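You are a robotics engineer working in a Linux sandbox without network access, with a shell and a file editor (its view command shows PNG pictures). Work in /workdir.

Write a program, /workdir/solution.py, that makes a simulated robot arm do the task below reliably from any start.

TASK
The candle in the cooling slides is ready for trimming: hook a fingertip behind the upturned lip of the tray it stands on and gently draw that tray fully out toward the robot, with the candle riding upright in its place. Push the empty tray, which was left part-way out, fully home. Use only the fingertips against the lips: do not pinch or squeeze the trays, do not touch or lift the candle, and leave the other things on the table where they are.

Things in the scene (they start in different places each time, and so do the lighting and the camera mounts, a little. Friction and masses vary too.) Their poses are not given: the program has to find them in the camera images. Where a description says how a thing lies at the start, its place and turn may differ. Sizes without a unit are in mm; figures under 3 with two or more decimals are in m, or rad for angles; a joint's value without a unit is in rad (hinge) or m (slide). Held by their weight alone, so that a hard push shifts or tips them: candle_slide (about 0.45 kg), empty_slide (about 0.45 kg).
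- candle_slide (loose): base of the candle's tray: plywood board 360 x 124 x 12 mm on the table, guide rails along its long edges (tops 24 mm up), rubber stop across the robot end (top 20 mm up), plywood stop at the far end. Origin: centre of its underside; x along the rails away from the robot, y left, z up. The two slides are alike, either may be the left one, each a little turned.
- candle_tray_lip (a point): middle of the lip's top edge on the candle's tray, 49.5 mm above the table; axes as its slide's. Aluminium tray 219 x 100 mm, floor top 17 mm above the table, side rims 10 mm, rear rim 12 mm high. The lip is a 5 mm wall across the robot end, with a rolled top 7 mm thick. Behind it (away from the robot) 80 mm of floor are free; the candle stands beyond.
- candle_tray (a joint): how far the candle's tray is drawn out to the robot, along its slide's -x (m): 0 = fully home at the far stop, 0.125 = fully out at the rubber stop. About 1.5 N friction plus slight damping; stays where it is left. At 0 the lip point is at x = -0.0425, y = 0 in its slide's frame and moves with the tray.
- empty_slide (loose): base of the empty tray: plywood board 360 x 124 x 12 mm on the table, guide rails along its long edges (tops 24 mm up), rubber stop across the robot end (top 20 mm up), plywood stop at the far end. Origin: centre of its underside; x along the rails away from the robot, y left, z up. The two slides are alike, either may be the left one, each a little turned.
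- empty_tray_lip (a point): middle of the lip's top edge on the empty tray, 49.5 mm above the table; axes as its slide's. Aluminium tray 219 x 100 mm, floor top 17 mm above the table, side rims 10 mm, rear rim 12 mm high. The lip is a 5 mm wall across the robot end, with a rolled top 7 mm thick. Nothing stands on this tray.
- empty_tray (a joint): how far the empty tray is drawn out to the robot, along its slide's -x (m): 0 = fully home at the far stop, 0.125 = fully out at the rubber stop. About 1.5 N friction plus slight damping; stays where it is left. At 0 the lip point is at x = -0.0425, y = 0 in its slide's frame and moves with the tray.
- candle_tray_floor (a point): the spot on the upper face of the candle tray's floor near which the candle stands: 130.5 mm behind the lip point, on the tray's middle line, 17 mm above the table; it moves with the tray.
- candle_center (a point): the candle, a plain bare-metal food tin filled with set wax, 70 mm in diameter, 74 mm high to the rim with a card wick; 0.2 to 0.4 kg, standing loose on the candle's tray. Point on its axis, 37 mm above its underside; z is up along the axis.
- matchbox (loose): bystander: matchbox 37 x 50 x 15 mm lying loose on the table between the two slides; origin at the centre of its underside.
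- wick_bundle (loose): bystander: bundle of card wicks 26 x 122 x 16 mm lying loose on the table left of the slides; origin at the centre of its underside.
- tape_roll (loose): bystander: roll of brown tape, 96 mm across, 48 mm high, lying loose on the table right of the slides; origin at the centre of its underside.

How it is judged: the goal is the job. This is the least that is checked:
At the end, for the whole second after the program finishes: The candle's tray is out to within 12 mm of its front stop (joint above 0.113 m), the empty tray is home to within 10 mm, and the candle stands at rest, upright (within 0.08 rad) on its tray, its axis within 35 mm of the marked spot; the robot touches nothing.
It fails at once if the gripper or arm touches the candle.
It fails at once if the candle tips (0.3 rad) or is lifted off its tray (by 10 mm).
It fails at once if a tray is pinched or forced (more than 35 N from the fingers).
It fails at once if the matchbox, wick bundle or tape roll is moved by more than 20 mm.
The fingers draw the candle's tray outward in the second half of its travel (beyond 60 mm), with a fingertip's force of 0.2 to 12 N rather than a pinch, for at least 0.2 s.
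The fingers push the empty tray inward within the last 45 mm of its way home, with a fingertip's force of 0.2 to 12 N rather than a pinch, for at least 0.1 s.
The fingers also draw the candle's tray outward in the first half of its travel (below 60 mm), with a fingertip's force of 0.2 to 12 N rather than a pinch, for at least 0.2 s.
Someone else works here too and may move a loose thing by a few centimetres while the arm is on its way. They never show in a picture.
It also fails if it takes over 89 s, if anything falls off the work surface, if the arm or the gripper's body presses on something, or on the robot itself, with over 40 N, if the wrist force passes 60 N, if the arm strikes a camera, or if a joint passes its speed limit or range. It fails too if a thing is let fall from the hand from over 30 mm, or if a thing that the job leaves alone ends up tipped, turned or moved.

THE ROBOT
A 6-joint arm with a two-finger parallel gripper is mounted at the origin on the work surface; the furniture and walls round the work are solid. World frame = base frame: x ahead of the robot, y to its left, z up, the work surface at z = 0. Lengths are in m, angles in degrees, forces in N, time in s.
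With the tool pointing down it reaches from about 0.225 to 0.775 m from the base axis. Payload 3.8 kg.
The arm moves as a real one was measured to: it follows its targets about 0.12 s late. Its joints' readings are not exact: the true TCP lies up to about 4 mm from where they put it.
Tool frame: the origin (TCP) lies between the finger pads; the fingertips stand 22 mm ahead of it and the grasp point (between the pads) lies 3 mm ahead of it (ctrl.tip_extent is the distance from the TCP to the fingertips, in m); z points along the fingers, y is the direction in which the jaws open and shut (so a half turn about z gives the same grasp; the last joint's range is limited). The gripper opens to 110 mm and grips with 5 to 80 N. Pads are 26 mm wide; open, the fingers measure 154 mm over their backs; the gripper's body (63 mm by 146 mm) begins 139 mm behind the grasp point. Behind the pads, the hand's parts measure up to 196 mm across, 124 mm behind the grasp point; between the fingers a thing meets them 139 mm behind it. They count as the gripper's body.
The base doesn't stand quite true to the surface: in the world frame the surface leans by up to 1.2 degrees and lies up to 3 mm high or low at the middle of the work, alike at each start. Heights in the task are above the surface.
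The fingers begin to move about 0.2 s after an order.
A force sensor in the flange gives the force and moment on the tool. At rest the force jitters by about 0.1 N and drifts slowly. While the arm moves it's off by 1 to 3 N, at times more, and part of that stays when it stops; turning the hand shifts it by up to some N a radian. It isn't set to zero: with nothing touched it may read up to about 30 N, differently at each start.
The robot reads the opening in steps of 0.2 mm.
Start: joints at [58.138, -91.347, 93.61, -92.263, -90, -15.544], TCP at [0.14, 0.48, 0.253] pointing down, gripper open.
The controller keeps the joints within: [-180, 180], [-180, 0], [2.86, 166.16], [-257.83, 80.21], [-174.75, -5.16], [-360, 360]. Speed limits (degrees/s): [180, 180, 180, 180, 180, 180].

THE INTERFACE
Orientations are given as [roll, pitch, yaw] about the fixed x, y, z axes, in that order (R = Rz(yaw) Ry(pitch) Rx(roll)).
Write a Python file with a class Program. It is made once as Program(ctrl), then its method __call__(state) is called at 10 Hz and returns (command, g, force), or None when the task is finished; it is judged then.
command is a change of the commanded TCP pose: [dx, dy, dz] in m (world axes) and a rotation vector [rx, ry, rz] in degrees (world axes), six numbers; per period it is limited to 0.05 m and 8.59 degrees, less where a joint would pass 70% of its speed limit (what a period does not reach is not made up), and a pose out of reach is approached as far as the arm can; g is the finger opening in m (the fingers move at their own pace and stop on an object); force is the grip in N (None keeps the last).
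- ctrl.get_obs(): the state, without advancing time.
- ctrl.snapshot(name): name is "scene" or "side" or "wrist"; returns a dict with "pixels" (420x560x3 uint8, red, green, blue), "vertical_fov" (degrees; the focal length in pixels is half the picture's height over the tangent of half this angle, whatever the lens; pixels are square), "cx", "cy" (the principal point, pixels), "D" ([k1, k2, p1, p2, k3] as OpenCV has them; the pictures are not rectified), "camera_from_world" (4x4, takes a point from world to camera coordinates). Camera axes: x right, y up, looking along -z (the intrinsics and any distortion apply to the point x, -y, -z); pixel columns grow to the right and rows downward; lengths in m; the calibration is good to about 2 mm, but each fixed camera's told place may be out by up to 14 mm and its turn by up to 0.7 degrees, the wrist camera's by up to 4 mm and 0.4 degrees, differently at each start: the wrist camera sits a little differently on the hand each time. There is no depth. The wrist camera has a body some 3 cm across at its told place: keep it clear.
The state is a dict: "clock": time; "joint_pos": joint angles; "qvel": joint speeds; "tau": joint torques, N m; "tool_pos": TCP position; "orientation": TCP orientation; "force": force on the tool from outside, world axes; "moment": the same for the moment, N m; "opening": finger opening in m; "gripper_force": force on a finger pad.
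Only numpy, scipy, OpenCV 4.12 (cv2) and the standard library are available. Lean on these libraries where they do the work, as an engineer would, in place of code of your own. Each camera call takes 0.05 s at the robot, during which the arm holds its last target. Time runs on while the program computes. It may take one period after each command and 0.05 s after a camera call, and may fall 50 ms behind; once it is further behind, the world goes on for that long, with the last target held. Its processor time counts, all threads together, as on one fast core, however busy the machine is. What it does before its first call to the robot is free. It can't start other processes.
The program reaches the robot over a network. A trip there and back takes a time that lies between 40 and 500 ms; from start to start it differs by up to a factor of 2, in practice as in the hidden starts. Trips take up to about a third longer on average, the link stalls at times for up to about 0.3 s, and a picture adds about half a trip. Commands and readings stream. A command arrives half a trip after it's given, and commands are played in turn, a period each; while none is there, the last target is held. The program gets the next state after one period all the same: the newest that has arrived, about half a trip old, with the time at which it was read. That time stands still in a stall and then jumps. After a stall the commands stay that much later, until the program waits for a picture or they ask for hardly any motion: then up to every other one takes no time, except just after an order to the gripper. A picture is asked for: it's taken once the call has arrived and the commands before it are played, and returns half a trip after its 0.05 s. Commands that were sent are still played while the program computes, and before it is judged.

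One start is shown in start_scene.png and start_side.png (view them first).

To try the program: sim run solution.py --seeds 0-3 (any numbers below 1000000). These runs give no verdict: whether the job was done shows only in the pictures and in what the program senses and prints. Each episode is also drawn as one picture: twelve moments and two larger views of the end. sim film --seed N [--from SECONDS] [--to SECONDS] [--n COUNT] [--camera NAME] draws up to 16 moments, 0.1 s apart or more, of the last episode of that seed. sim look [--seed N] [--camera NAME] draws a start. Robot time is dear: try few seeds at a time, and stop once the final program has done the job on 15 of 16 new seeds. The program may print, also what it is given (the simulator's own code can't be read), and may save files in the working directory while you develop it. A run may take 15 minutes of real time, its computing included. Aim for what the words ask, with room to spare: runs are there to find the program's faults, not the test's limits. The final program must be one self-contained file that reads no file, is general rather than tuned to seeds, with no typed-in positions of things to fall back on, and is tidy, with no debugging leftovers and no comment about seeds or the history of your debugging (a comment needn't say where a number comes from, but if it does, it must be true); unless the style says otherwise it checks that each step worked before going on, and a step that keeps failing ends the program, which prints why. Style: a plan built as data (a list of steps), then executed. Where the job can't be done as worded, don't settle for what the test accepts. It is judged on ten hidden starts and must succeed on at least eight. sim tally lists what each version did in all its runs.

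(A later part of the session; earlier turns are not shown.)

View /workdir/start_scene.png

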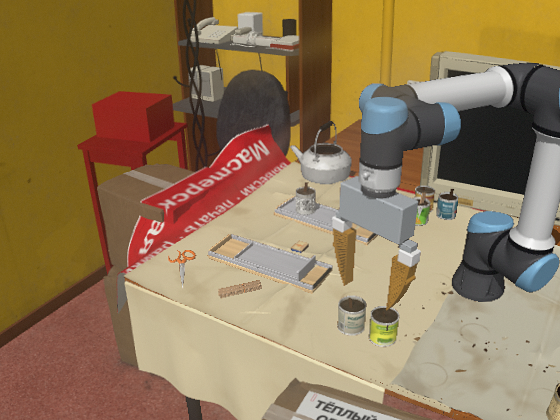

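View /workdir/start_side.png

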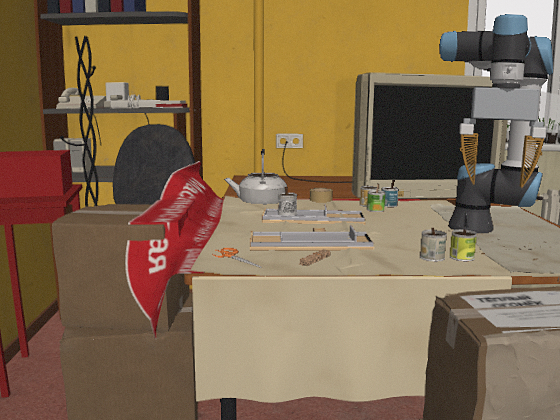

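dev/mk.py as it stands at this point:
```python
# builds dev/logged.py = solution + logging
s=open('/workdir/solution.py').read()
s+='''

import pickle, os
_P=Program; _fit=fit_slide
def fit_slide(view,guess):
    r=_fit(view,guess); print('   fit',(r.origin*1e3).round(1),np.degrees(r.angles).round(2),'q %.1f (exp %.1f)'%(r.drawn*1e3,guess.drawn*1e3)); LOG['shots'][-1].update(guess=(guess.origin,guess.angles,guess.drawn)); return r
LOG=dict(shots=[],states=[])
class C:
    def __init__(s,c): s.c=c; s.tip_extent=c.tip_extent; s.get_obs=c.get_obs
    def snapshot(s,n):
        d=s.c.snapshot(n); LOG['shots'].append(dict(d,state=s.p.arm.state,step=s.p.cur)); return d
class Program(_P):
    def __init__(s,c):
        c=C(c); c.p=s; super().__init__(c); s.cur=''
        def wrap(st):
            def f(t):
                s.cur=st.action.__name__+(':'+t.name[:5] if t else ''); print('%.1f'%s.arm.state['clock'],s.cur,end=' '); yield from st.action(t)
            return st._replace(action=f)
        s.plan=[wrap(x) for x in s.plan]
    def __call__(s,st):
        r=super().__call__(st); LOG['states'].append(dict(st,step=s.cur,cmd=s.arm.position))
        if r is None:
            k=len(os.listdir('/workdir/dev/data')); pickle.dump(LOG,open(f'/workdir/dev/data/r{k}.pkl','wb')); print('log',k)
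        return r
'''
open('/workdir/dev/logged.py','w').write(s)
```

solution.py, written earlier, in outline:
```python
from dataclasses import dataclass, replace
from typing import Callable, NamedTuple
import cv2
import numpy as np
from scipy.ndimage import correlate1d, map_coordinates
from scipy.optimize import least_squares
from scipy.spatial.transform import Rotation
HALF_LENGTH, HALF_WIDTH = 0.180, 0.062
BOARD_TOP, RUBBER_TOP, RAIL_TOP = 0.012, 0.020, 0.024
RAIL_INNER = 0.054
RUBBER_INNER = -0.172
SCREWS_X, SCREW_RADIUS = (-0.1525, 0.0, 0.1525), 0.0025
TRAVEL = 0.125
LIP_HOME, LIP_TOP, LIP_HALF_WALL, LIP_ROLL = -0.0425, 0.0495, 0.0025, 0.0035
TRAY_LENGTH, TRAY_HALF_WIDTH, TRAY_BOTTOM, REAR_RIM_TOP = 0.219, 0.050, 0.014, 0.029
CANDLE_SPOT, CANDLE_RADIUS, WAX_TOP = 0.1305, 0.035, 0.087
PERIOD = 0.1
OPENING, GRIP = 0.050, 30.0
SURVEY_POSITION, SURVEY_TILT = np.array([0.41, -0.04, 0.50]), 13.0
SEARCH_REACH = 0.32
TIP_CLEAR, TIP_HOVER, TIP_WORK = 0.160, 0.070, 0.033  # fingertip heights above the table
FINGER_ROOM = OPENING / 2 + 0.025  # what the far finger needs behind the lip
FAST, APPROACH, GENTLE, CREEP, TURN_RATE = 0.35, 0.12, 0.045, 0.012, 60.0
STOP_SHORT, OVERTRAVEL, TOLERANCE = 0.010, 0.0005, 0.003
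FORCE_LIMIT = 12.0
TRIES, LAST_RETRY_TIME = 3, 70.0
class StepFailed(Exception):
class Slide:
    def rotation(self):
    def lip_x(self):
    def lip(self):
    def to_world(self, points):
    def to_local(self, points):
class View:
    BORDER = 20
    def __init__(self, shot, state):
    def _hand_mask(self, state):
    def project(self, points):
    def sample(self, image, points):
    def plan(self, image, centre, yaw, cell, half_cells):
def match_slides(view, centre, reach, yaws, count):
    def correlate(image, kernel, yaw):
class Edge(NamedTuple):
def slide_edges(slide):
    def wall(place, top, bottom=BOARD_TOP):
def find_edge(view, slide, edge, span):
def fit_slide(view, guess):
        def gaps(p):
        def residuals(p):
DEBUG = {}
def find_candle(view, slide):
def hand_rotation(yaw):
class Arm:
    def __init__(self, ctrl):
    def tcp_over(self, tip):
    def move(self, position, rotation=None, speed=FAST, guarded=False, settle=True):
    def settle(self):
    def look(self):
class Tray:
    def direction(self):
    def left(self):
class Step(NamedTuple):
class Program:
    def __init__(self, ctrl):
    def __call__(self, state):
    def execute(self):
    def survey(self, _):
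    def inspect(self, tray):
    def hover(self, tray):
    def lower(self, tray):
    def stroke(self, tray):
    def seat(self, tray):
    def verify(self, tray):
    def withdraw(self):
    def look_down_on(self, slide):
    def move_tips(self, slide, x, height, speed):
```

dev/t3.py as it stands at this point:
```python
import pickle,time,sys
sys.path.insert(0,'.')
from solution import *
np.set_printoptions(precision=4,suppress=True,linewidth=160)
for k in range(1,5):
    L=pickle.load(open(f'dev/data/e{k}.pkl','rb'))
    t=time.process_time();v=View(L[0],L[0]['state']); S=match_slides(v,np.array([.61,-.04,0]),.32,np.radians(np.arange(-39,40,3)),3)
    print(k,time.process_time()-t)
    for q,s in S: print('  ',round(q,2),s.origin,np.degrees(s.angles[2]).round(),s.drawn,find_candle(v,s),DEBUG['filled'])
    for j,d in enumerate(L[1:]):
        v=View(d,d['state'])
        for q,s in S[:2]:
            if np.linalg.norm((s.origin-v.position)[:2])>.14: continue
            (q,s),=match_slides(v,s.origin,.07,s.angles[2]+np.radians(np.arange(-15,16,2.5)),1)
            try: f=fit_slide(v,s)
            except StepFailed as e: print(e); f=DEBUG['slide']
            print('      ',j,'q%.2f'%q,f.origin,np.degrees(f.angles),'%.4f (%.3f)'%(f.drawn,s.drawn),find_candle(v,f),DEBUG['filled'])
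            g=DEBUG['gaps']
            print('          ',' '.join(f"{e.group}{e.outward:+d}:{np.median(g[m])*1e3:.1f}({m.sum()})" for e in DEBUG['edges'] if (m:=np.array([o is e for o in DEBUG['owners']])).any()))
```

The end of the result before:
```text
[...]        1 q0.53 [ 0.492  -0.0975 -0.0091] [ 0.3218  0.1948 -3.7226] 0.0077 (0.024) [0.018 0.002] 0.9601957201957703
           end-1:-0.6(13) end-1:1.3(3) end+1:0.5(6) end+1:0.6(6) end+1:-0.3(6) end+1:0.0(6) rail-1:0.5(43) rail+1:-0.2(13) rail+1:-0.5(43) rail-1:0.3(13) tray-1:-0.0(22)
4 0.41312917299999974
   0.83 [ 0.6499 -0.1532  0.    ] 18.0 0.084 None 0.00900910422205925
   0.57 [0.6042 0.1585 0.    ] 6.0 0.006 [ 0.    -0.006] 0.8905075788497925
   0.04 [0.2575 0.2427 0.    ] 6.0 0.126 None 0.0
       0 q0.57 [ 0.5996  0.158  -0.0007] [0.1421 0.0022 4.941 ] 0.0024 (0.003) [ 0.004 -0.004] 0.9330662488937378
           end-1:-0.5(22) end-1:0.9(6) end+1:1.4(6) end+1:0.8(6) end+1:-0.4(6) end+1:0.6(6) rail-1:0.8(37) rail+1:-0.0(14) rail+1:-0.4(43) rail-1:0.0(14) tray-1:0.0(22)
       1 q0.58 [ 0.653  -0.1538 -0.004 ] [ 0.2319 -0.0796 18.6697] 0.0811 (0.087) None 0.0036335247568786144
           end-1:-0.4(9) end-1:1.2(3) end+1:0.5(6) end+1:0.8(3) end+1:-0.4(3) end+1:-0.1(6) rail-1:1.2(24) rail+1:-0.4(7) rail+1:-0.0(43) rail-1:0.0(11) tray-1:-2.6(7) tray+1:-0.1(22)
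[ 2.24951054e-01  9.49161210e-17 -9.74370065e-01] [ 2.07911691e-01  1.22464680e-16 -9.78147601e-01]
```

```bash
cd /workdir; python3 dev/mk.py; sim run dev/logged.py --seeds 0-1
```

```text
seed 0: ran (41.83 s, 0.75 s of it while the program computed)
  peaks (forces smoothed over 0.04 s; joint_speed as a share of its limit): {'wrist_N': 2.95, 'joint_speed': 0.33}
  printed:
    0.0 survey 3.3 inspect:candl    fit [619.5 -19.   -3.7] [ 0.24  0.1  -8.  ] q 0.6 (exp 6.0)
    6.8 hover:candl    fit [617.4 -25.   -2. ] [  0.45   0.18 -10.24] q -0.8 (exp 0.6)
    9.4 lower:candl    fit [618.6 -25.1   0.7] [  0.68   0.21 -10.34] q 0.5 (exp -0.8)
    11.7 stroke:candl    fit [ 6.146e+02 -2.900e+01 -1.000e-01] [ 0.67  0.17 -8.63] q 109.4 (exp 115.0)
    17.4 seat:candl 20.4 verify:candl    fit [617.5 -17.   -6.3] [ 0.75 -0.24 -8.71] q 125.1 (exp 125.0)
    The candle's tray is measured at 125.1 mm out.
    23.2 inspect:empty    fit [ 658.7 -256.    -5. ] [0.37 0.04 5.84] q 78.4 (exp 84.0)
    25.5 hover:empty    fit [ 659.5 -256.2   -3.7] [ 0.69 -0.22  5.89] q 78.3 (exp 78.4)
    28.8 lower:empty    fit [ 659.8 -256.3   -2.9] [ 0.67 -0.14  5.78] q 78.6 (exp 78.3)
    31.1 stroke:empty    fit [ 659.4 -256.5   -3.4] [ 0.56 -0.01  5.76] q 9.3 (exp 10.0)
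    35.2 seat:empty 37.4 verify:empty    fit [ 659.9 -255.4   -6.5] [ 0.63 -0.07  5.8 ] q 0.6 (exp 0.0)
    The empty tray is measured at 0.6 mm out.
    Done: the candle's tray is out and the empty tray is home.
    log 5
seed 1: ran (42.58 s, 1.27 s of it while the program computed)
  peaks (forces smoothed over 0.04 s; joint_speed as a share of its limit): {'wrist_N': 33.14, 'joint_speed': 0.37}
  printed:
    0.0 survey 3.3 inspect:candl    fit [ 513.2 -198.    -7.2] [ 0.24 -0.04  7.95] q 5.3 (exp 9.0)
    7.7 hover:candl    fit [ 513.5 -198.7   -5.2] [0.31 0.   7.97] q 5.3 (exp 5.3)
    10.4 lower:candl    fit [ 514.  -198.7   -4.2] [0.24 0.1  7.93] q 6.0 (exp 5.3)
    12.9 stroke:candl    fit [ 513.3 -198.6   -2.9] [0.25 0.16 7.91] q 115.6 (exp 115.0)
    18.6 seat:candl Could not bring the candle's tray onto its stop: the fingers met 12 N.
    21.7 inspect:candl    fit [ 512.9 -197.4   -5.9] [0.22 0.1  7.8 ] q 120.7 (exp 126.0)
    Could not inspect the candle's tray: this is not the right slide.
    24.3 survey 27.6 inspect:candl    fit [ 513.1 -198.1   -5.7] [0.38 0.25 7.98] q 120.9 (exp 126.0)
    Could not inspect the candle's tray: this is not the right slide.
    31.9 survey 36.0 inspect:candl    fit [ 513.  -198.1   -5.6] [0.37 0.25 7.97] q 121.0 (exp 126.0)
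    Could not inspect the candle's tray: this is not the right slide.
    Giving up: it keeps failing.
    log 6
seed 0 drawn, picture: /workdir/pics/film_7_0.png
seed 1 drawn, picture: /workdir/pics/film_7_1.png
2 run
```

```bash
cd /workdir; cat > dev/t4.py <<'E'
import pickle,sys
sys.path.insert(0,'.')
import solution as S
from solution import *
np.set_printoptions(precision=1,suppress=True,linewidth=200)
L=pickle.load(open(f'dev/data/r{sys.argv[1]}.pkl','rb'))
ims=[]
for d in L['shots']:
    v=View(d,d['state']); im=(np.dstack([np.clip(v.brightness*np.exp(a*(v.warmth+.3))*170,0,255) for a in(-.6,.1,.4)])).astype(np.uint8); im[v.valid==0]//=2
    if 'guess' in d:
        try: f=fit_slide(v,Slide(*d['guess']))
        except StepFailed as e: print(e)
        g=DEBUG['gaps']
        print(d['step'],' '.join(f"{e.group}{e.outward:+d}:{np.median(g[m])*1e3:.1f}({m.sum()})" for e in DEBUG['edges'] if (m:=np.array([o is e for o in DEBUG['owners']])).any()),find_candle(v,f),DEBUG['filled'])
        for p in v.project(DEBUG['seen']): cv2.circle(im,tuple(p.round().astype(int)),1,(0,0,255),-1)
    cv2.putText(im,d['step'],(10,440),0,.7,(255,255,255)); ims.append(im)
ims=ims[:12]
while len(ims)%3: ims.append(im*0)
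cv2.imwrite(sys.argv[2],np.vstack([np.hstack(ims[i:i+3]) for i in range(0,len(ims),3)]))
E
cat > dev/t5.py <<'E'
import pickle,sys,numpy as np
np.set_printoptions(precision=1,suppress=True,linewidth=200)
L=pickle.load(open(f'dev/data/r{sys.argv[1]}.pkl','rb')); f0=None
for s in L['states']:
    if float(sys.argv[2])<=s['clock']<=float(sys.argv[3]):
        if f0 is None:f0=s['force']
        print('%.2f'%s['clock'],s['step'],s['tool_pos']*1e3,s['cmd']*1e3,s['force']-f0,'%.2f %.1f'%(s['gripper_force'],s['opening']*1e3))
E
python3 dev/t4.py 5 dev/v.png; python3 dev/t4.py 6 dev/v2.png; python3 dev/t5.py 6 12.5 21.5; python3 dev/t5.py 5 16 21
```

View /workdir/dev/v.png

View /workdir/dev/v2.png

```text
inspect:candl end-1:-1.2(22) end-1:0.6(6) end+1:0.5(6) end+1:0.4(6) end+1:0.2(6) end+1:0.5(6) rail-1:0.4(39) rail+1:-0.0(14) rail+1:-0.4(43) rail-1:-0.0(14) tray-1:0.0(22) [0. 0.] 0.9002181887626648
hover:candl end-1:0.4(20) end-1:-0.8(3) end+1:0.3(3) end+1:-0.4(3) end+1:2.0(3) end+1:-2.1(3) rail+1:-0.2(27) rail-1:0.7(14) tray-1:0.1(20) [0. 0.] 0.9043272733688354
lower:candl end-1:0.4(18) end-1:-0.4(3) end+1:-0.4(3) end+1:0.3(3) rail+1:-0.3(27) rail-1:0.5(13) tray-1:-0.1(19) [0. 0.] 0.67577064037323
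stroke:candl end-1:-0.0(22) end-1:0.4(3) end+1:-1.6(3) rail+1:-0.0(25) tray-1:0.0(5) None 0.3267240524291992
verify:candl end-1:0.4(22) end-1:-2.4(6) end+1:-0.2(6) end+1:-2.0(6) end+1:-0.8(6) end+1:-0.0(6) rail-1:0.0(43) rail+1:-0.4(12) rail+1:0.0(43) rail-1:0.0(12) tray+1:-0.0(22) [0. 0.] 0.9044713973999023
inspect:empty end-1:-0.3(22) end-1:1.3(6) end+1:-0.2(6) end+1:1.3(6) end+1:0.3(6) end+1:-0.2(6) rail-1:0.8(35) rail+1:0.4(10) rail+1:-0.4(43) rail-1:-0.0(10) tray-1:-0.7(22) tray+1:1.3(22) None 0.019875874742865562
hover:empty end-1:-0.4(10) end-1:1.6(3) end+1:1.6(3) end+1:0.5(3) rail-1:1.8(16) rail+1:0.6(3) rail+1:-0.1(37) rail-1:-0.1(4) tray-1:-0.1(21) tray+1:0.1(22) None 3.078443114645779e-05
lower:empty end-1:-0.1(9) end-1:1.1(3) end+1:1.5(3) end+1:-0.0(3) rail+1:0.0(33) rail-1:-0.0(4) tray-1:-0.0(20) None 0.0
stroke:empty end-1:-0.0(20) end-1:1.2(3) end+1:0.8(3) end+1:0.0(3) end+1:-0.1(3) rail+1:0.0(43) rail-1:0.0(12) tray-1:0.0(5) None 0.10665515065193176
verify:empty end-1:-1.1(22) end-1:0.5(6) end+1:0.3(6) end+1:0.5(6) end+1:0.2(6) end+1:0.3(6) rail-1:0.4(43) rail+1:0.0(14) rail+1:-0.5(43) rail-1:-0.0(14) tray-1:0.0(22) None 0.04975210130214691
inspect:candl end-1:-0.8(22) end-1:0.8(6) end+1:0.7(6) end+1:0.4(6) end+1:0.1(6) end+1:0.3(6) rail-1:0.8(36) rail+1:-0.0(13) rail+1:-0.8(43) rail-1:0.0(13) tray-1:-0.0(22) [-0.  0.] 0.8327125310897827
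hover:candl end-1:-0.3(18) end-1:1.2(3) end+1:0.4(3) end+1:0.8(3) end+1:-0.0(3) end+1:0.2(6) rail-1:2.0(11) rail+1:0.8(1) rail+1:-0.0(43) rail-1:0.0(13) tray-1:0.0(21) [-0.  0.] 0.8531146049499512
lower:candl end-1:0.0(17) end-1:1.2(3) end+1:0.8(3) end+1:0.1(3) rail+1:-0.0(42) rail-1:-0.0(13) tray-1:-0.0(20) [-0.  0.] 0.7819687128067017
stroke:candl end-1:-0.1(22) end-1:1.9(3) end+1:1.9(3) end+1:0.0(3) rail+1:0.0(26) tray-1:-0.0(7) [-0.  0.] 0.5722867250442505
inspect:candl end-1:-0.4(22) end-1:1.4(6) end+1:0.2(6) end+1:1.4(6) end+1:0.0(6) end+1:-0.0(6) rail-1:0.9(43) rail+1:-0.4(12) rail+1:-0.7(43) rail-1:0.4(12) tray-1:-2.4(19) tray+1:0.4(22) None 0.18152058124542236
inspect:candl end-1:-0.0(22) end-1:1.6(6) end+1:-0.0(6) end+1:1.2(6) end+1:-0.2(6) end+1:-0.2(6) rail-1:1.1(35) rail+1:-0.2(12) rail+1:-0.5(43) rail-1:0.4(12) tray-1:-2.4(22) tray+1:0.4(22) None 0.26551127433776855
inspect:candl end-1:-0.0(22) end-1:1.6(6) end+1:-0.0(6) end+1:1.2(6) end+1:-0.2(6) end+1:-0.2(6) rail-1:1.2(35) rail+1:-0.4(12) rail+1:-0.5(43) rail-1:0.4(12) tray-1:-2.3(22) tray+1:0.4(22) None 0.2532215714454651
12.59 lower:candl [ 466.1 -205.4   54.4] [ 466.1 -205.5   49.8] [0. 0. 0.] 0.00 50.0
12.70 lower:candl [ 466.1 -205.5   52.1] [ 466.1 -205.5   49.8] [-0.6 -0.7  0.4] 0.00 50.0
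12.80 lower:candl [ 466.1 -205.5   50.6] [ 466.1 -205.5   49.8] [-0.5 -0.8 -0.4] 0.00 50.0
12.89 stroke:candl [ 466.1 -205.5   50. ] [ 466.  -205.6   49.8] [-0.1 -0.9 -0.6] 0.00 50.0
13.59 stroke:candl [ 466.1 -205.5   49.8] [ 465.5 -205.6   49.8] [ 0. -1. -0.] 0.00 50.0
13.70 stroke:candl [ 466.1 -205.5   49.8] [ 464.8 -205.7   49.8] [-0.3 -0.9 -0.5] 0.00 50.0
13.79 stroke:candl [ 466.1 -205.6   49.8] [ 463.7 -205.9   49.8] [-0.  -0.7 -0.5] 0.00 50.0
13.88 stroke:candl [ 466.1 -205.6   49.8] [ 462.4 -206.1   49.8] [-0.2 -0.9 -0.3] 0.00 50.0
13.97 stroke:candl [ 466.1 -205.5   49.8] [ 460.8 -206.3   49.9] [ 0.2 -1.1 -0.2] 0.00 50.0
14.04 stroke:candl [ 466.  -205.5   49.8] [ 458.9 -206.5   49.9] [-0.  -0.9 -0.1] 0.00 50.0
14.17 stroke:candl [ 465.7 -205.6   49.8] [ 456.7 -206.8   49.9] [ 0.1 -0.9  0. ] 0.00 50.0
14.28 stroke:candl [ 464.9 -205.7   49.8] [ 454.3 -207.2   49.9] [-0.3 -0.7 -0.2] 0.00 50.0
14.35 stroke:candl [ 464.3 -205.8   49.8] [ 451.6 -207.5   49.9] [-0.2 -1.  -0.3] 0.00 50.0
14.45 stroke:candl [ 463.1 -206.    49.8] [ 448.7 -208.    50. ] [-0.8 -0.6 -0.8] 0.00 50.0
14.55 stroke:candl [ 461.7 -206.2   49.8] [ 445.6 -208.4   50. ] [-0.2 -0.5 -0.8] 0.00 50.0
14.71 stroke:candl [ 458.9 -206.5   49.9] [ 442.3 -208.8   50. ] [ 0.3 -0.6 -0.5] 0.00 50.0
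14.80 stroke:candl [ 456.9 -206.8   49.9] [ 438.7 -209.3   50.1] [ 0.2 -0.8 -0.7] 0.00 50.0
14.90 stroke:candl [ 454.5 -207.2   49.9] [ 435.  -209.8   50.1] [-0.1 -0.6 -0.7] 0.00 50.0
15.00 stroke:candl [ 451.9 -207.5   49.9] [ 431.2 -210.4   50.1] [ 0.4 -1.6 -0.4] 0.00 50.0
15.08 stroke:candl [ 449.4 -207.9   49.9] [ 427.2 -210.9   50.2] [ 0.2 -1.5 -0.5] 0.00 50.0
15.18 stroke:candl [ 446.4 -208.3   50. ] [ 423.1 -211.5   50.2] [ 1.4 -0.9 -1.3] 0.83 50.0
15.30 stroke:candl [ 442.7 -208.8   50.1] [ 418.9 -212.1   50.3] [ 1.3 -0.3 -1.8] 0.83 50.0
15.38 stroke:candl [ 439.8 -209.2   50.1] [ 414.6 -212.7   50.3] [ 2.3 -1.3 -1.2] 0.83 50.0
15.49 stroke:candl [ 435.9 -209.7   50.1] [ 410.3 -213.3   50.3] [ 1.8 -1.1 -1.6] 0.84 50.0
15.61 stroke:candl [ 431.4 -210.3   50.1] [ 405.9 -213.9   50.4] [ 1.5 -0.9 -2.4] 0.84 50.0
15.68 stroke:candl [ 428.8 -210.7   50.2] [ 401.4 -214.5   50.4] [ 1.4 -0.6 -2.1] 0.84 50.0
15.78 stroke:candl [ 424.7 -211.2   50.2] [ 397.  -215.1   50.5] [ 1.8 -0.5 -3.4] 0.85 50.0
15.88 stroke:candl [ 420.1 -211.9   50.2] [ 392.6 -215.7   50.5] [ 1.3 -0.9 -2.6] 0.85 50.0
15.97 stroke:candl [ 416.2 -212.4   50.2] [ 388.3 -216.3   50.6] [ 1.5 -1.2 -2.5] 0.85 50.0
16.10 stroke:candl [ 410.8 -213.2   50.3] [ 384.  -216.9   50.6] [ 1.5 -1.4 -2.4] 0.84 50.0
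16.21 stroke:candl [ 406.1 -213.8   50.4] [ 379.8 -217.5   50.6] [ 1.3 -0.8 -2.6] 0.84 50.0
16.29 stroke:candl [ 402.4 -214.3   50.4] [ 375.7 -218.1   50.7] [ 1.9 -0.4 -2.3] 0.84 50.0
16.41 stroke:candl [ 397.2 -215.    50.4] [ 371.7 -218.7   50.7] [ 1.8 -0.9 -2.6] 0.85 50.0
16.49 stroke:candl [ 393.6 -215.5   50.5] [ 367.8 -219.2   50.8] [ 1.4 -0.6 -2.7] 0.85 50.0
16.61 stroke:candl [ 388.5 -216.2   50.5] [ 364.2 -219.7   50.8] [ 1.7 -0.7 -2.5] 0.84 50.0
16.71 stroke:candl [ 384.2 -216.8   50.6] [ 360.6 -220.2   50.8] [ 1.5 -0.7 -2.5] 0.84 50.0
16.80 stroke:candl [ 380.4 -217.3   50.6] [ 357.3 -220.7   50.9] [ 1.5 -0.8 -2.5] 0.84 50.0
16.88 stroke:candl [ 376.9 -217.8   50.6] [ 354.2 -221.1   50.9] [ 1.9 -0.9 -2.6] 0.83 50.0
16.97 stroke:candl [ 373.6 -218.3   50.7] [ 351.3 -221.5   50.9] [ 1.4 -1.3 -1.9] 0.83 50.0
17.02 stroke:candl [ 371.3 -218.6   50.7] [ 348.6 -221.9   51. ] [ 1.6 -0.9 -2.3] 0.83 50.0
17.16 stroke:candl [ 366.2 -219.3   50.7] [ 346.2 -222.2   51. ] [ 1.8 -0.1 -2.1] 0.82 50.0
17.23 stroke:candl [ 363.8 -219.7   50.7] [ 344.  -222.5   51. ] [ 1.5 -0.  -3.1] 0.82 50.0
17.32 stroke:candl [ 360.3 -220.1   50.8] [ 342.1 -222.8   51. ] [ 1.6 -0.8 -3.3] 0.82 50.0
17.49 stroke:candl [ 354.9 -220.9   50.8] [ 340.5 -223.    51. ] [ 2.  -1.  -2.6] 0.81 50.0
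17.59 stroke:candl [ 352.  -221.3   50.9] [ 339.2 -223.2   51. ] [ 1.8 -0.4 -2.6] 0.81 50.0
17.70 stroke:candl [ 349.1 -221.7   50.9] [ 338.1 -223.3   51.1] [ 1.8 -0.1 -3.1] 0.80 50.0
17.81 stroke:candl [ 346.5 -222.1   51. ] [ 337.4 -223.4   51.1] [ 1.6 -0.5 -2. ] 0.80 50.0
17.90 stroke:candl [ 344.4 -222.4   50.9] [ 336.9 -223.5   51.1] [ 1.9 -0.4 -2.6] 0.79 50.0
18.01 stroke:candl [ 342.4 -222.6   51. ] [ 336.8 -223.5   51.1] [ 1.3 -0.6 -2.6] 0.78 50.0
18.11 stroke:candl [ 340.7 -222.9   51. ] [ 336.8 -223.5   51.1] [ 1.9 -0.7 -2.4] 0.78 50.0
18.18 stroke:candl [ 339.8 -223.    51. ] [ 336.8 -223.5   51.1] [ 1.7 -1.2 -2.1] 0.77 50.0
18.26 stroke:candl [ 338.8 -223.1   51. ] [ 336.8 -223.5   51.1] [ 2.2 -1.1 -2.2] 0.84 50.0
18.38 stroke:candl [ 337.8 -223.2   51. ] [ 336.8 -223.5   51.1] [ 2.5 -0.2 -1.8] 1.34 50.0
18.48 stroke:candl [ 337.4 -223.3   51. ] [ 336.8 -223.5   51.1] [ 3.2 -0.1 -1.8] 1.76 50.0
18.55 stroke:candl [ 337.2 -223.3   51.1] [ 336.8 -223.5   51.1] [ 3.5  0.2 -1.8] 1.93 50.0
18.65 seat:candl [ 337.2 -223.3   51.1] [ 336.6 -223.5   51.1] [ 3.9  0.3 -1.9] 2.03 50.0
19.38 seat:candl [ 337.1 -223.3   51.1] [ 336.2 -223.6   51.1] [ 3.9 -0.  -2. ] 2.05 50.0
19.51 seat:candl [ 337.1 -223.3   51.1] [ 335.6 -223.7   51.1] [ 4.2  0.1 -1.9] 2.05 50.0
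19.57 seat:candl [ 337.1 -223.3   51.1] [ 334.7 -223.8   51.1] [ 4.   0.1 -1.8] 2.05 50.0
19.70 seat:candl [ 337.1 -223.3   51.1] [ 333.6 -223.9   51.1] [ 4.2 -0.  -1.9] 2.06 50.0
19.79 seat:candl [ 337.1 -223.3   51.1] [ 332.5 -224.1   51.1] [ 4.4  0.1 -2.3] 2.13 50.0
19.92 seat:candl [ 336.8 -223.3   51.1] [ 331.3 -224.3   51.1] [ 5.1  0.5 -1.5] 2.55 50.0
20.00 seat:candl [ 336.5 -223.4   51.1] [ 330.2 -224.4   51.1] [ 6.2  1.3 -1.8] 3.13 50.0
20.10 seat:candl [ 335.9 -223.4   51.2] [ 329.1 -224.6   51.1] [ 8.   2.4 -1.7] 4.16 50.0
20.22 seat:candl [ 335.2 -223.4   51.3] [ 328.2 -224.7   51.1] [11.   4.2 -0.6] 5.73 50.0
20.32 seat:candl [ 334.6 -223.4   51.3] [ 329.3 -224.6   51.1] [14.7  5.8 -0.5] 7.57 49.8
20.33 seat:candl [ 334.4 -223.4   51.3] [ 331.9 -224.2   51.1] [15.4  6.3 -0.3] 7.90 49.8
20.43 seat:candl [ 333.7 -223.3   51.4] [ 335.2 -223.7   51.1] [19.8  8.8  0.4] 10.02 49.8
20.59 seat:candl [ 332.6 -223.3   51.6] [ 337.9 -223.4   51.1] [26.3 11.7  2.9] 13.44 49.8
20.72 seat:candl [ 331.9 -223.2   51.7] [ 338.9 -223.2   51.1] [30.1 14.1  4.2] 15.69 49.6
20.77 seat:candl [ 331.2 -222.7   51.4] [ 338.9 -223.2   55. ] [20.3 21.   9.3] 14.84 49.8
20.88 seat:candl [ 331.5 -222.5   51.3] [ 338.9 -223.2   66.4] [14.9 19.5  9.4] 13.27 49.8
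21.00 seat:candl [ 332.8 -222.4   50.8] [ 338.9 -223.2   83.8] [-0.8 16.3  9.2] 8.92 50.0
21.10 seat:candl [ 335.3 -222.6   50.8] [ 338.9 -223.2  105.2] [0.4 5.3 1. ] 3.05 50.0
21.18 seat:candl [ 337.1 -223.    51. ] [ 338.9 -223.2  127.9] [ 0.6  1.3 -0.6] 1.05 50.0
21.31 seat:candl [ 338.6 -223.1   52.3] [ 338.9 -223.2  149.3] [-0.1 -0.7 -1. ] 0.04 50.0
21.42 seat:candl [ 338.7 -223.1   56.9] [ 338.9 -223.2  166.7] [-0.1 -0.6 -1.4] 0.00 50.0
21.47 seat:candl [ 338.8 -223.1   61.4] [ 338.9 -223.2  178.1] [-0.5 -1.1 -1.9] 0.00 50.0
16.01 stroke:candl [469.6   1.6  55.8] [453.9   4.6  56.1] [0. 0. 0.] 0.81 50.0
16.11 stroke:candl [466.2   2.3  55.8] [451.6   5.   56.1] [ 0.2 -0.5 -0.4] 0.81 50.0
16.19 stroke:candl [463.4   2.8  55.9] [449.5   5.4  56.2] [ 1.  -0.6 -0.9] 0.81 50.0
16.27 stroke:candl [461.2   3.2  55.9] [447.7   5.7  56.2] [ 0.4 -0.8 -0.3] 0.81 50.0
16.40 stroke:candl [457.3   3.9  56. ] [446.1   6.   56.3] [-0.5 -0.9 -0.7] 0.80 50.0
16.50 stroke:candl [454.8   4.3  56.1] [444.9   6.2  56.3] [ 0.7 -0.2 -0.8] 0.79 50.0
16.60 stroke:candl [452.3   4.8  56.1] [443.9   6.4  56.3] [ 0.2 -0.3 -0.4] 0.79 50.0
16.70 stroke:candl [450.2   5.2  56.2] [443.2   6.5  56.3] [-0.2 -0.1 -0.8] 0.79 50.0
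16.80 stroke:candl [448.3   5.5  56.3] [442.7   6.6  56.4] [ 0.5 -0.4 -0.8] 0.78 50.0
16.91 stroke:candl [446.6   5.8  56.3] [442.6   6.6  56.4] [ 0.8 -1.  -0.5] 0.77 50.0
17.01 stroke:candl [445.3   6.   56.4] [442.6   6.6  56.4] [ 0.4 -1.3 -0.4] 0.77 50.0
17.08 stroke:candl [444.5   6.2  56.4] [442.6   6.6  56.4] [ 0.4 -0.6  0.4] 0.76 50.0
17.21 stroke:candl [443.5   6.4  56.4] [442.6   6.6  56.4] [ 0.3 -0.5 -0.6] 0.75 50.0
17.26 stroke:candl [443.2   6.5  56.4] [442.6   6.6  56.4] [ 0.2 -0.6 -0.2] 0.76 50.0
17.37 seat:candl [442.8   6.5  56.4] [442.5   6.6  56.4] [ 0.1 -0.8 -0.5] 0.75 50.0
18.00 seat:candl [442.7   6.5  56.4] [442.3   6.7  56.4] [ 0.3 -0.9 -0.4] 0.75 50.0
18.12 seat:candl [442.7   6.5  56.4] [441.9   6.7  56.4] [ 0.2 -1.  -0.5] 0.75 50.0
18.20 seat:candl [442.7   6.6  56.4] [441.3   6.8  56.4] [ 0.1 -1.  -0.7] 0.75 50.0
18.28 seat:candl [442.7   6.5  56.4] [440.7   6.9  56.4] [ 0.4 -1.  -0.8] 0.75 50.0
18.38 seat:candl [442.5   6.6  56.4] [439.8   7.1  56.4] [ 0.  -1.  -0.4] 0.76 50.0
18.50 seat:candl [442.3   6.6  56.4] [438.9   7.2  56.4] [ 0.1 -1.4 -0.3] 0.76 50.0
18.61 seat:candl [441.9   6.6  56.4] [437.9   7.3  56.4] [ 0.  -1.1 -0.4] 0.77 50.0
18.72 seat:candl [441.4   6.7  56.4] [436.9   7.5  56.4] [-0.  -0.8 -0.4] 0.77 50.0
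18.81 seat:candl [440.8   6.8  56.4] [435.8   7.7  56.4] [ 0.4 -0.4 -0.4] 0.77 50.0
18.90 seat:candl [440.1   6.9  56.4] [434.6   7.8  56.4] [ 0.6 -0.9 -0.8] 0.77 50.0
19.00 seat:candl [439.2   7.1  56.4] [433.5   8.   56.4] [ 0.3 -1.4 -0.6] 0.78 50.0
19.11 seat:candl [438.3   7.2  56.4] [432.4   8.2  56.4] [ 0.6 -0.9 -0.4] 0.78 50.0
19.19 seat:candl [437.4   7.3  56.4] [431.3   8.3  56.4] [-0.1 -0.3 -0.6] 0.78 50.0
19.28 seat:candl [436.5   7.5  56.4] [430.3   8.5  56.4] [ 0.  -0.3 -0.6] 0.78 50.0
19.38 seat:candl [435.4   7.7  56.4] [429.4   8.6  56.4] [-0.3 -0.6 -1.2] 0.78 50.0
19.51 seat:candl [433.9   7.9  56.4] [428.6   8.8  56.4] [ 0.5 -0.6 -0.5] 0.77 50.0
19.61 seat:candl [432.8   8.1  56.4] [427.9   8.9  56.4] [ 0.8  0.3 -0.6] 0.77 50.0
19.68 seat:candl [432.    8.2  56.4] [427.4   8.9  56.4] [ 0.3  0.  -0.2] 0.77 50.0
19.79 seat:candl [430.9   8.3  56.4] [427.    9.   56.4] [ 0.  -0.1 -0.1] 0.77 50.0
19.92 seat:candl [429.7   8.5  56.4] [426.8   9.   56.4] [ 0.4 -0.5 -0.2] 0.77 50.0
20.00 seat:candl [429.    8.6  56.4] [426.7   9.   56.4] [ 0.3 -0.1 -0.2] 0.76 50.0
20.10 seat:candl [428.3   8.8  56.4] [426.7   9.   56.4] [ 0.2 -0.2 -0.2] 0.76 50.0
20.21 seat:candl [427.7   8.8  56.4] [426.7   9.   56.4] [ 0.2  0.  -0.4] 0.76 50.0
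20.31 seat:candl [427.2   8.9  56.4] [426.7   9.   56.4] [ 0.1  0.  -0.5] 0.75 50.0
20.41 verify:candl [427.    9.   56.4] [427.7   8.9  56.4] [ 0.4  0.1 -0.5] 0.91 50.0
20.48 verify:candl [426.9   9.   56.4] [430.3   8.4  56.4] [ 0.9 -0.1 -0.8] 0.95 50.0
20.62 verify:candl [426.8   9.   56.4] [433.6   7.8  56.4] [ 1.1 -0.  -0.9] 0.97 50.0
20.71 verify:candl [426.8   9.   56.4] [436.2   7.3  56.4] [ 1.1  0.1 -0.9] 0.97 50.0
20.80 verify:candl [426.9   9.   56.5] [437.3   7.1  56.4] [ 0.7 -0.1 -0.7] 0.84 50.0
20.87 verify:candl [427.2   9.   56.4] [437.3   7.1  60.2] [-0.7  0.3  0.3] 0.28 50.0
20.98 verify:candl [429.1   8.6  56.4] [437.3   7.1  71.1] [-1.7  0.1  1.2] 0.00 50.0
```

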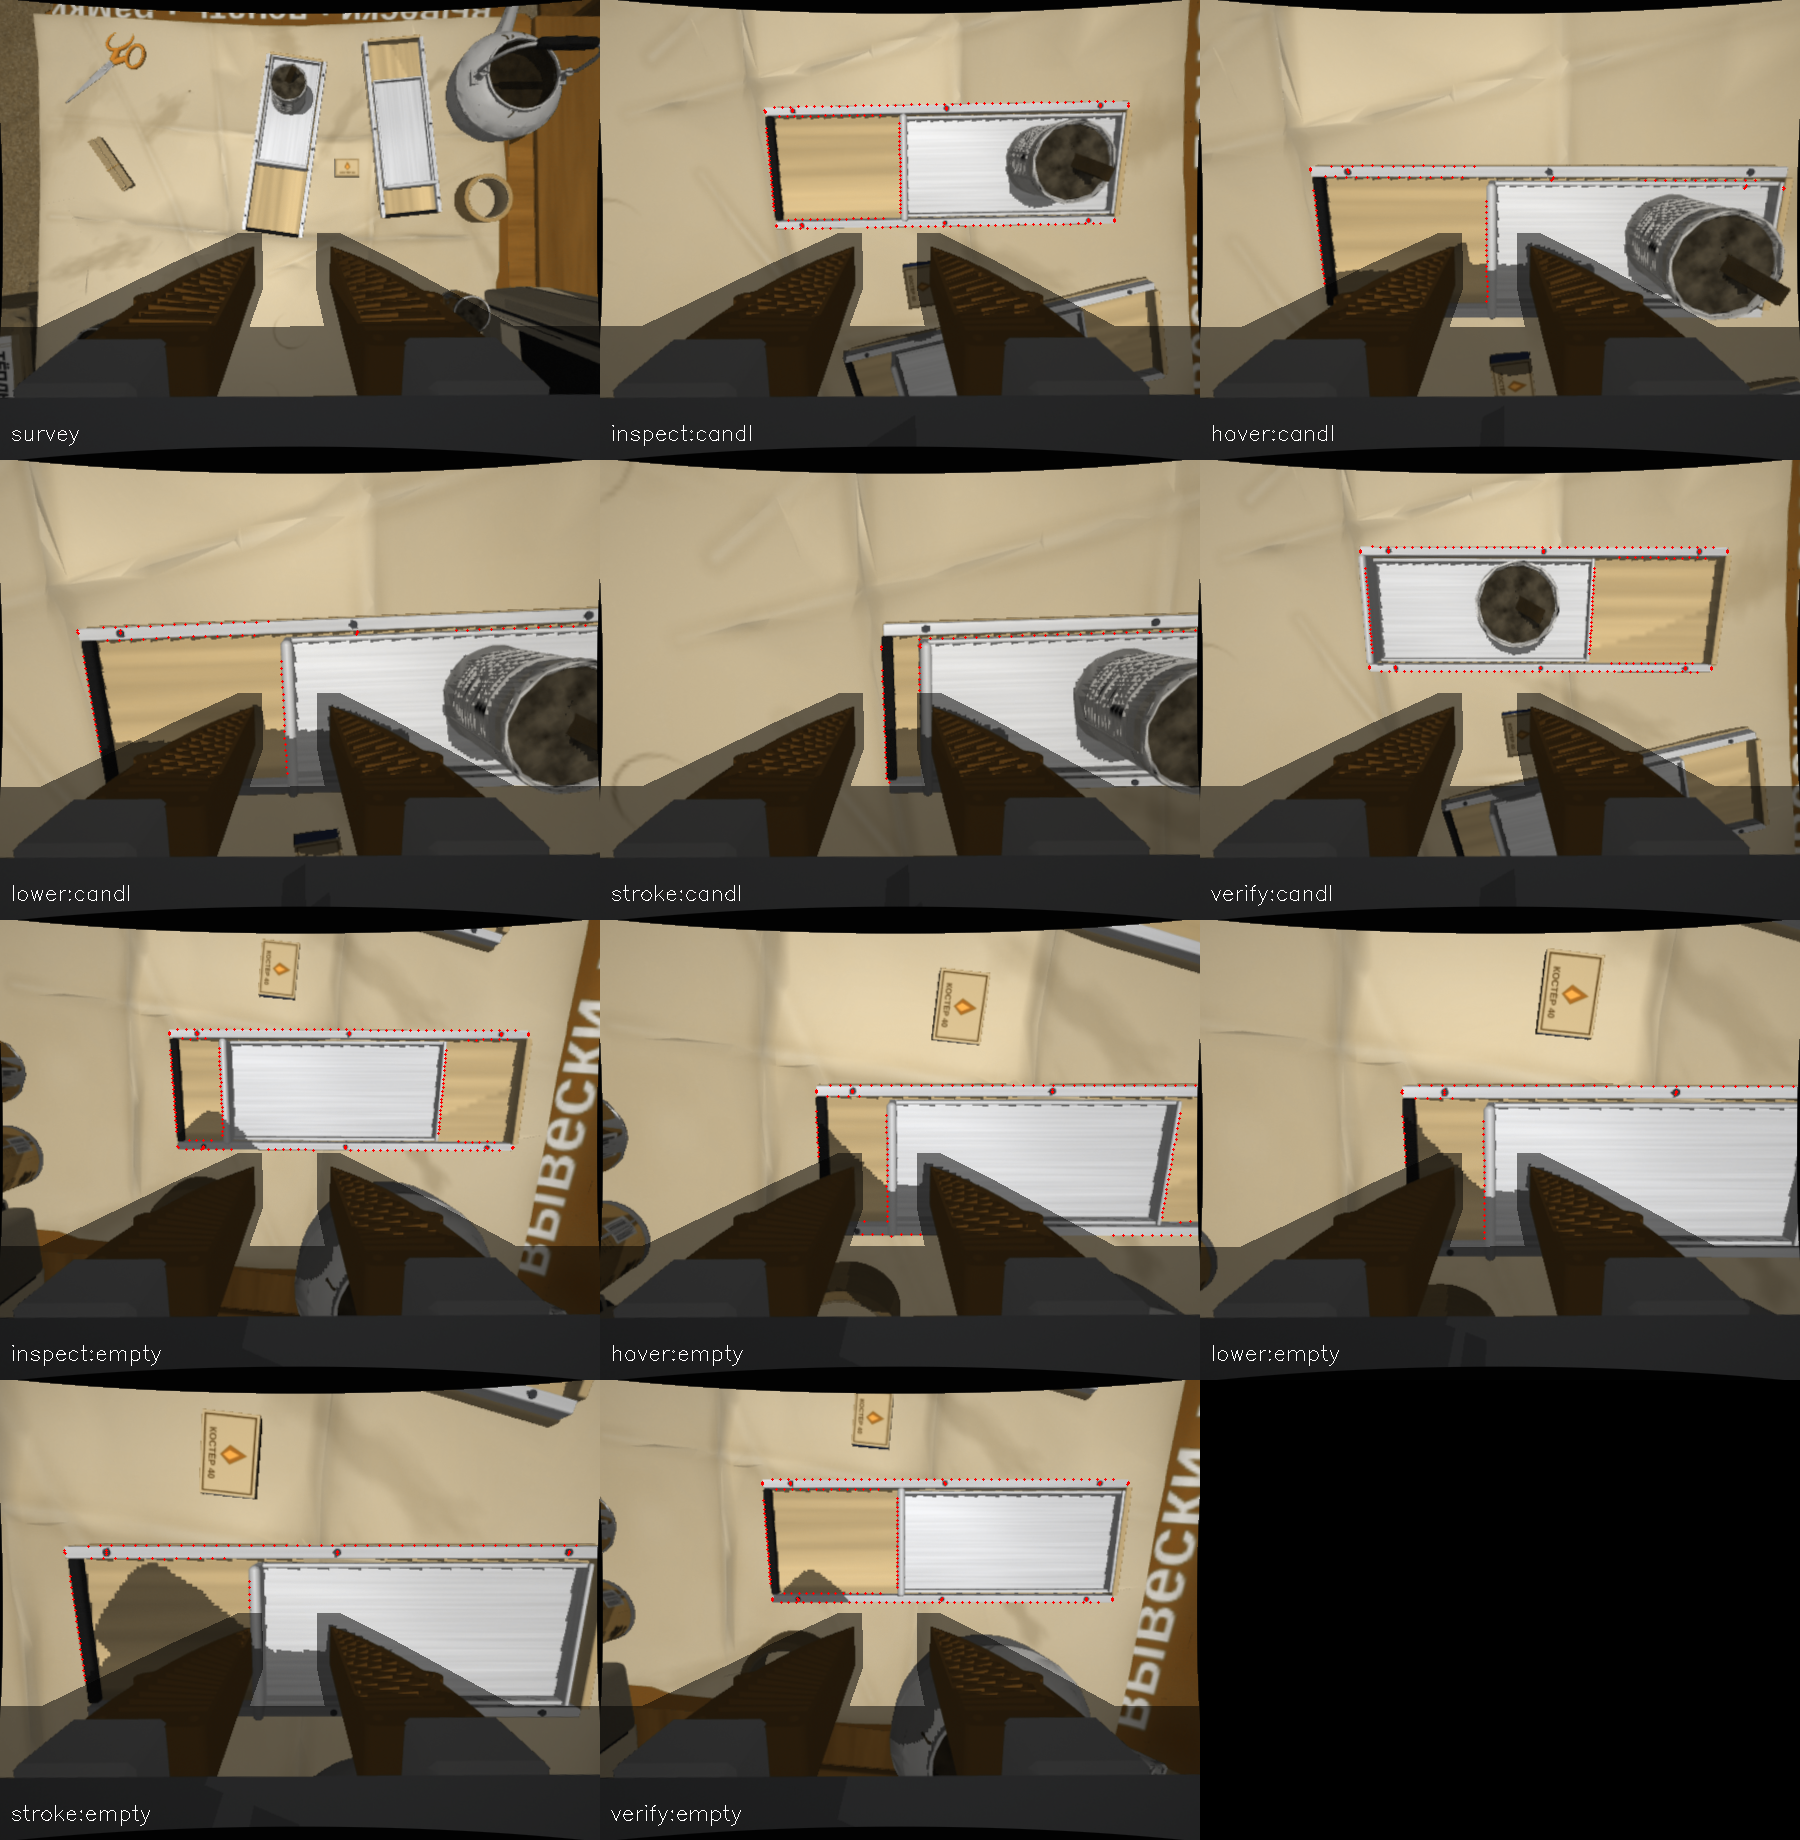

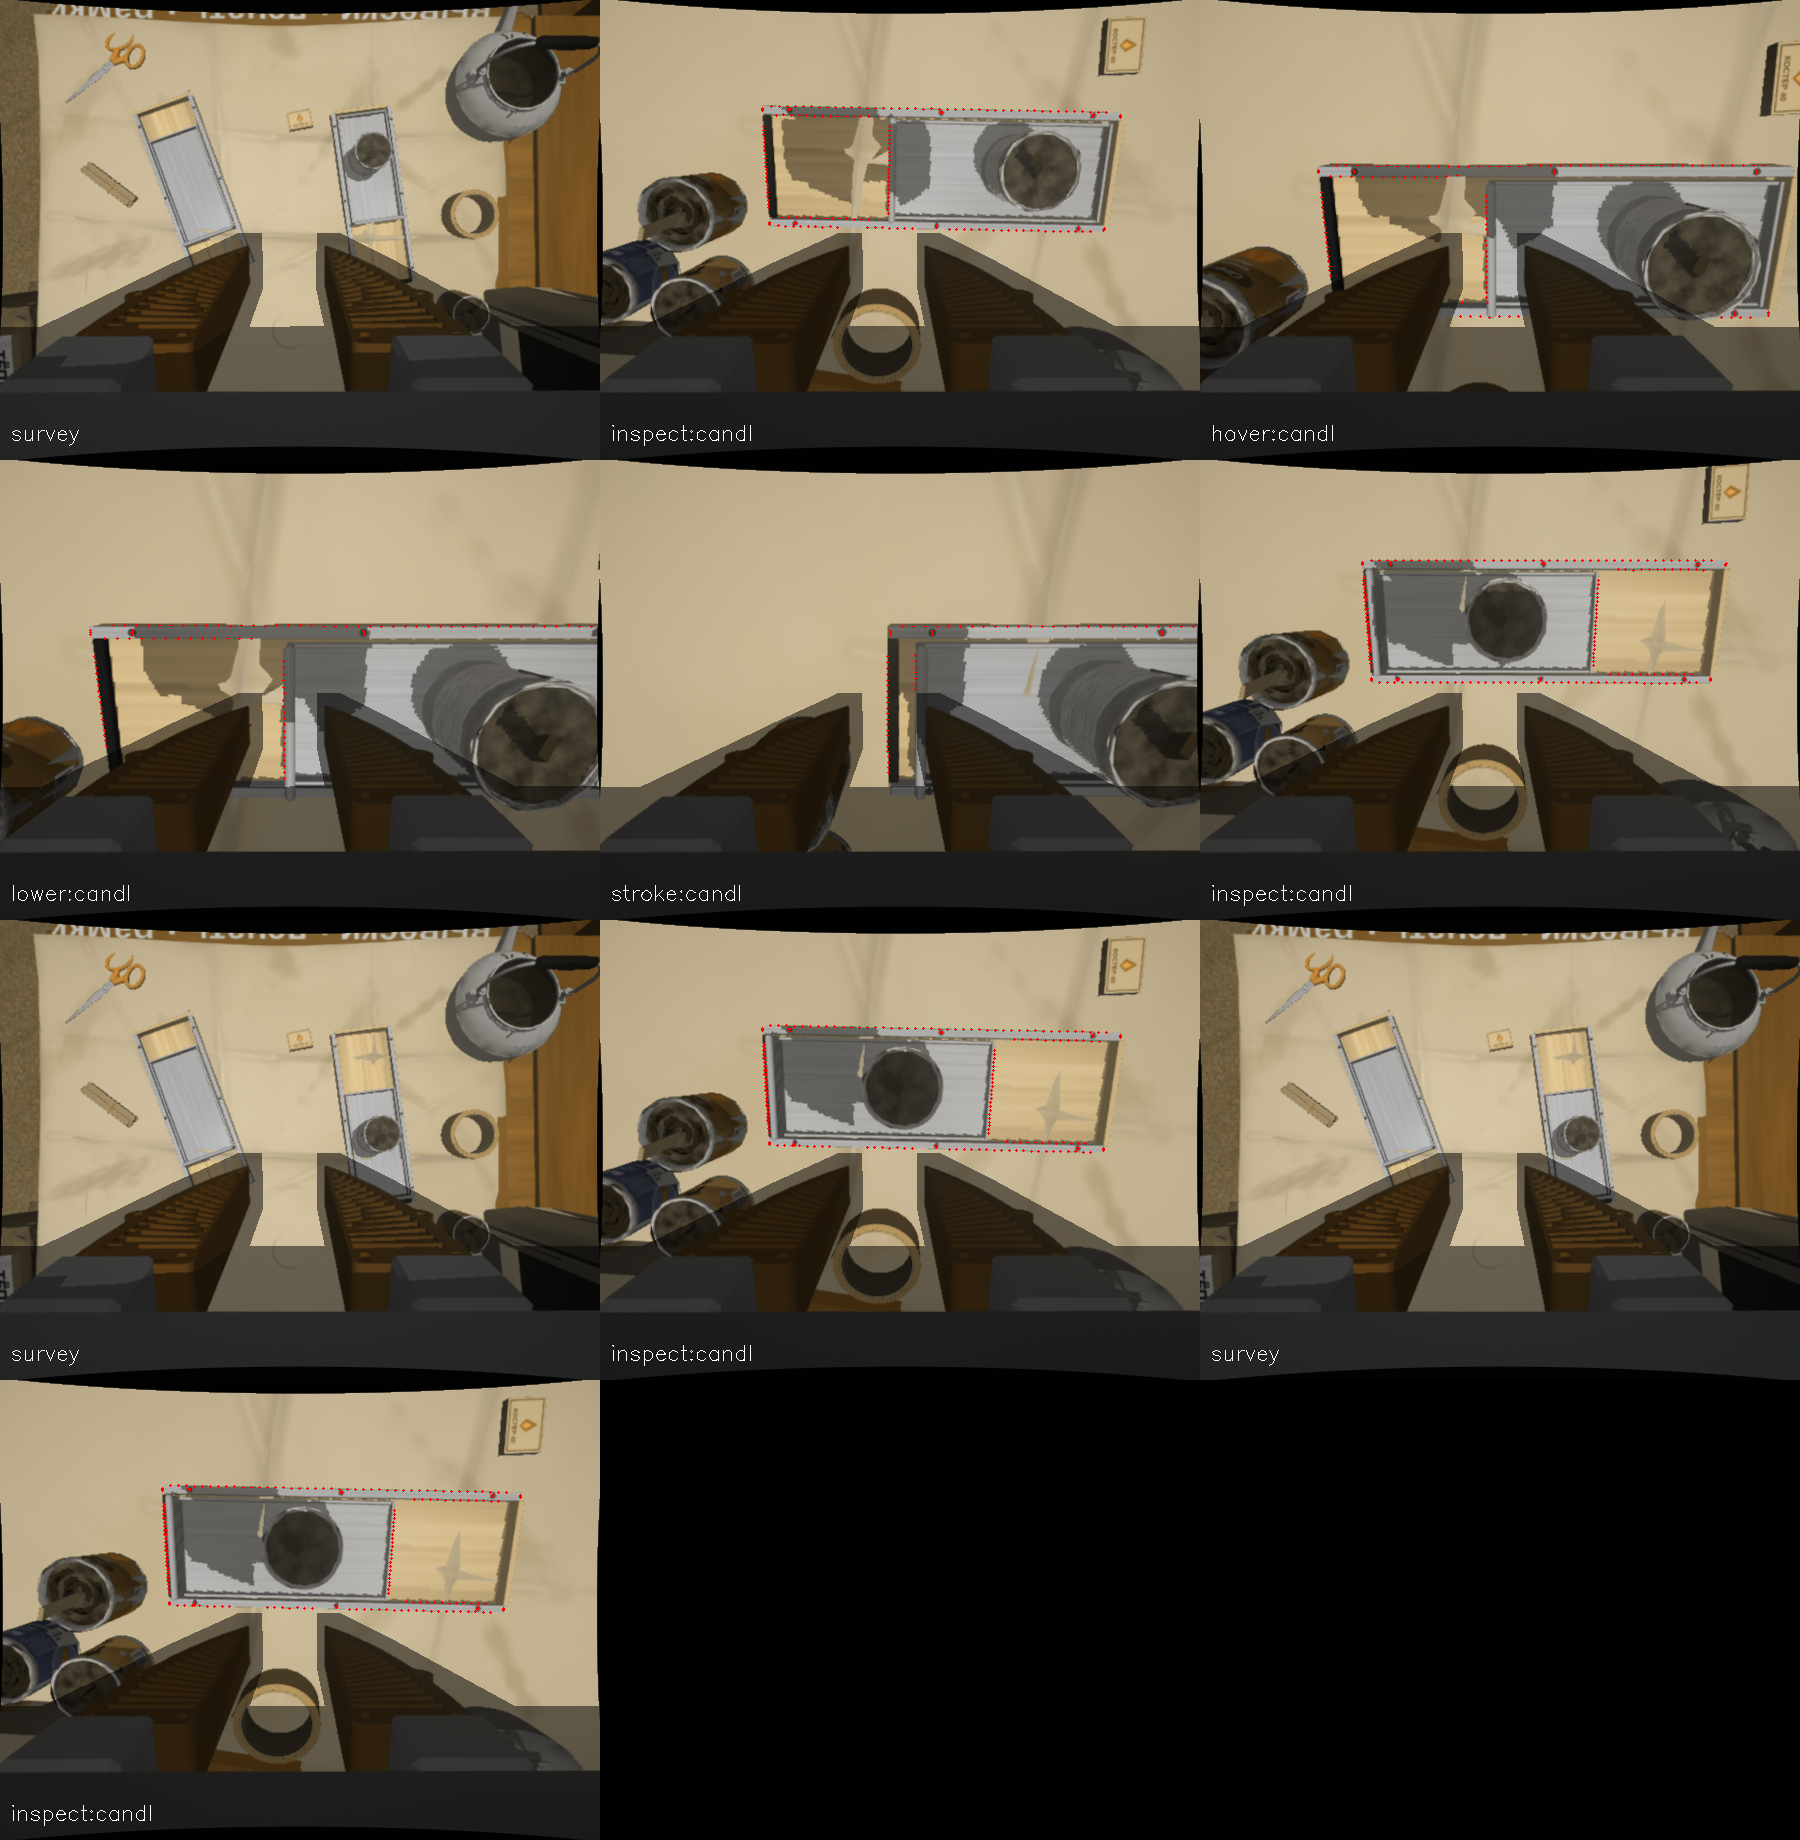

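```bash
cd /workdir; cat > dev/t6.py <<'E'
import pickle,sys
sys.path.insert(0,'.')
from solution import *
np.set_printoptions(precision=2,suppress=True,linewidth=200)
L=pickle.load(open('dev/data/e0.pkl','rb')); print(L[10]['state']['opening'],L[10]['state']['gripper_force'])
def st(v,s,x,z):
    a=[v.plan(im,s.to_world([s.lip_x+x,0,z]),s.angles[2],.002,np.array([8,8]))[0] for im in(v.warmth,v.brightness)]
    return np.r_[np.percentile(a[0],[10,50,90]),np.percentile(a[1],[10,50,90])]
for k in (5,6):
  for d in pickle.load(open(f'dev/data/r{k}.pkl','rb'))['shots']:
    if d['step'][:4] in('insp','veri'):
        v=View(d,d['state']); s=fit_slide(v,Slide(*d['guess'])); print(d['step'],st(v,s,.13,.087),st(v,s,.045,.017))
for k in range(1,5):
    d=pickle.load(open(f'dev/data/e{k}.pkl','rb'))[0];v=View(d,d['state'])
    for q,s in match_slides(v,np.array([.61,-.04,0]),.32,np.radians(np.arange(-39,40,3)),2): print(k,st(v,s,.13,.087),st(v,s,.045,.017))
E
python3 dev/t6.py
```

```text
0.00038 0.0
inspect:candl [0.05 0.07 0.11 0.24 0.31 0.38] [-0.3  -0.3  -0.29  1.34  1.35  1.37]
verify:candl [0.05 0.07 0.19 0.19 0.31 0.39] [-0.3  -0.29 -0.29  1.28  1.3   1.33]
inspect:empty [-0.31 -0.31 -0.31  1.26  1.28  1.3 ] [-0.31 -0.31 -0.31  1.32  1.33  1.36]
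verify:empty [-0.31 -0.31 -0.31  1.22  1.26  1.28] [-0.31 -0.31 -0.31  1.35  1.37  1.39]
inspect:candl [-0.04  0.01  0.04  0.28  0.36  0.44] [-0.29 -0.28 -0.26  0.62  1.05  1.07]
inspect:candl [-0.11 -0.08 -0.05  0.22  0.27  0.3 ] [-0.27 -0.26 -0.26  0.56  0.57  0.58]
inspect:candl [-0.1  -0.07 -0.04  0.21  0.26  0.29] [-0.27 -0.26 -0.26  0.56  0.57  0.57]
inspect:candl [-0.1  -0.07 -0.04  0.21  0.26  0.29] [-0.27 -0.26 -0.26  0.56  0.57  0.57]
1 [-0.3  -0.3  -0.3   1.04  1.07  1.09] [-0.3  -0.3  -0.3   1.08  1.09  1.11]
1 [0.06 0.09 0.42 0.18 0.28 0.36] [-0.3  -0.3  -0.3   1.13  1.14  1.15]
2 [-0.3  -0.3  -0.29  0.99  1.01  1.03] [-0.31 -0.3  -0.3   1.03  1.05  1.07]
2 [-0.03 -0.01  0.01  0.35  0.4   0.46] [-0.3  -0.29 -0.29  1.07  1.09  1.1 ]
3 [-0.09  0.24  0.56  0.2   0.4   0.58] [-0.28 -0.28 -0.28  1.28  1.28  1.28]
3 [-0.28 -0.27 -0.26  1.24  1.25  1.26] [-0.28 -0.28 -0.27  1.26  1.27  1.27]
4 [-0.29 -0.29 -0.29  1.28  1.28  1.29] [-0.29 -0.29 -0.29  1.29  1.29  1.29]
4 [0.29 0.32 0.62 0.15 0.32 0.42] [-0.29 -0.29 -0.29  1.29  1.29  1.29]
```

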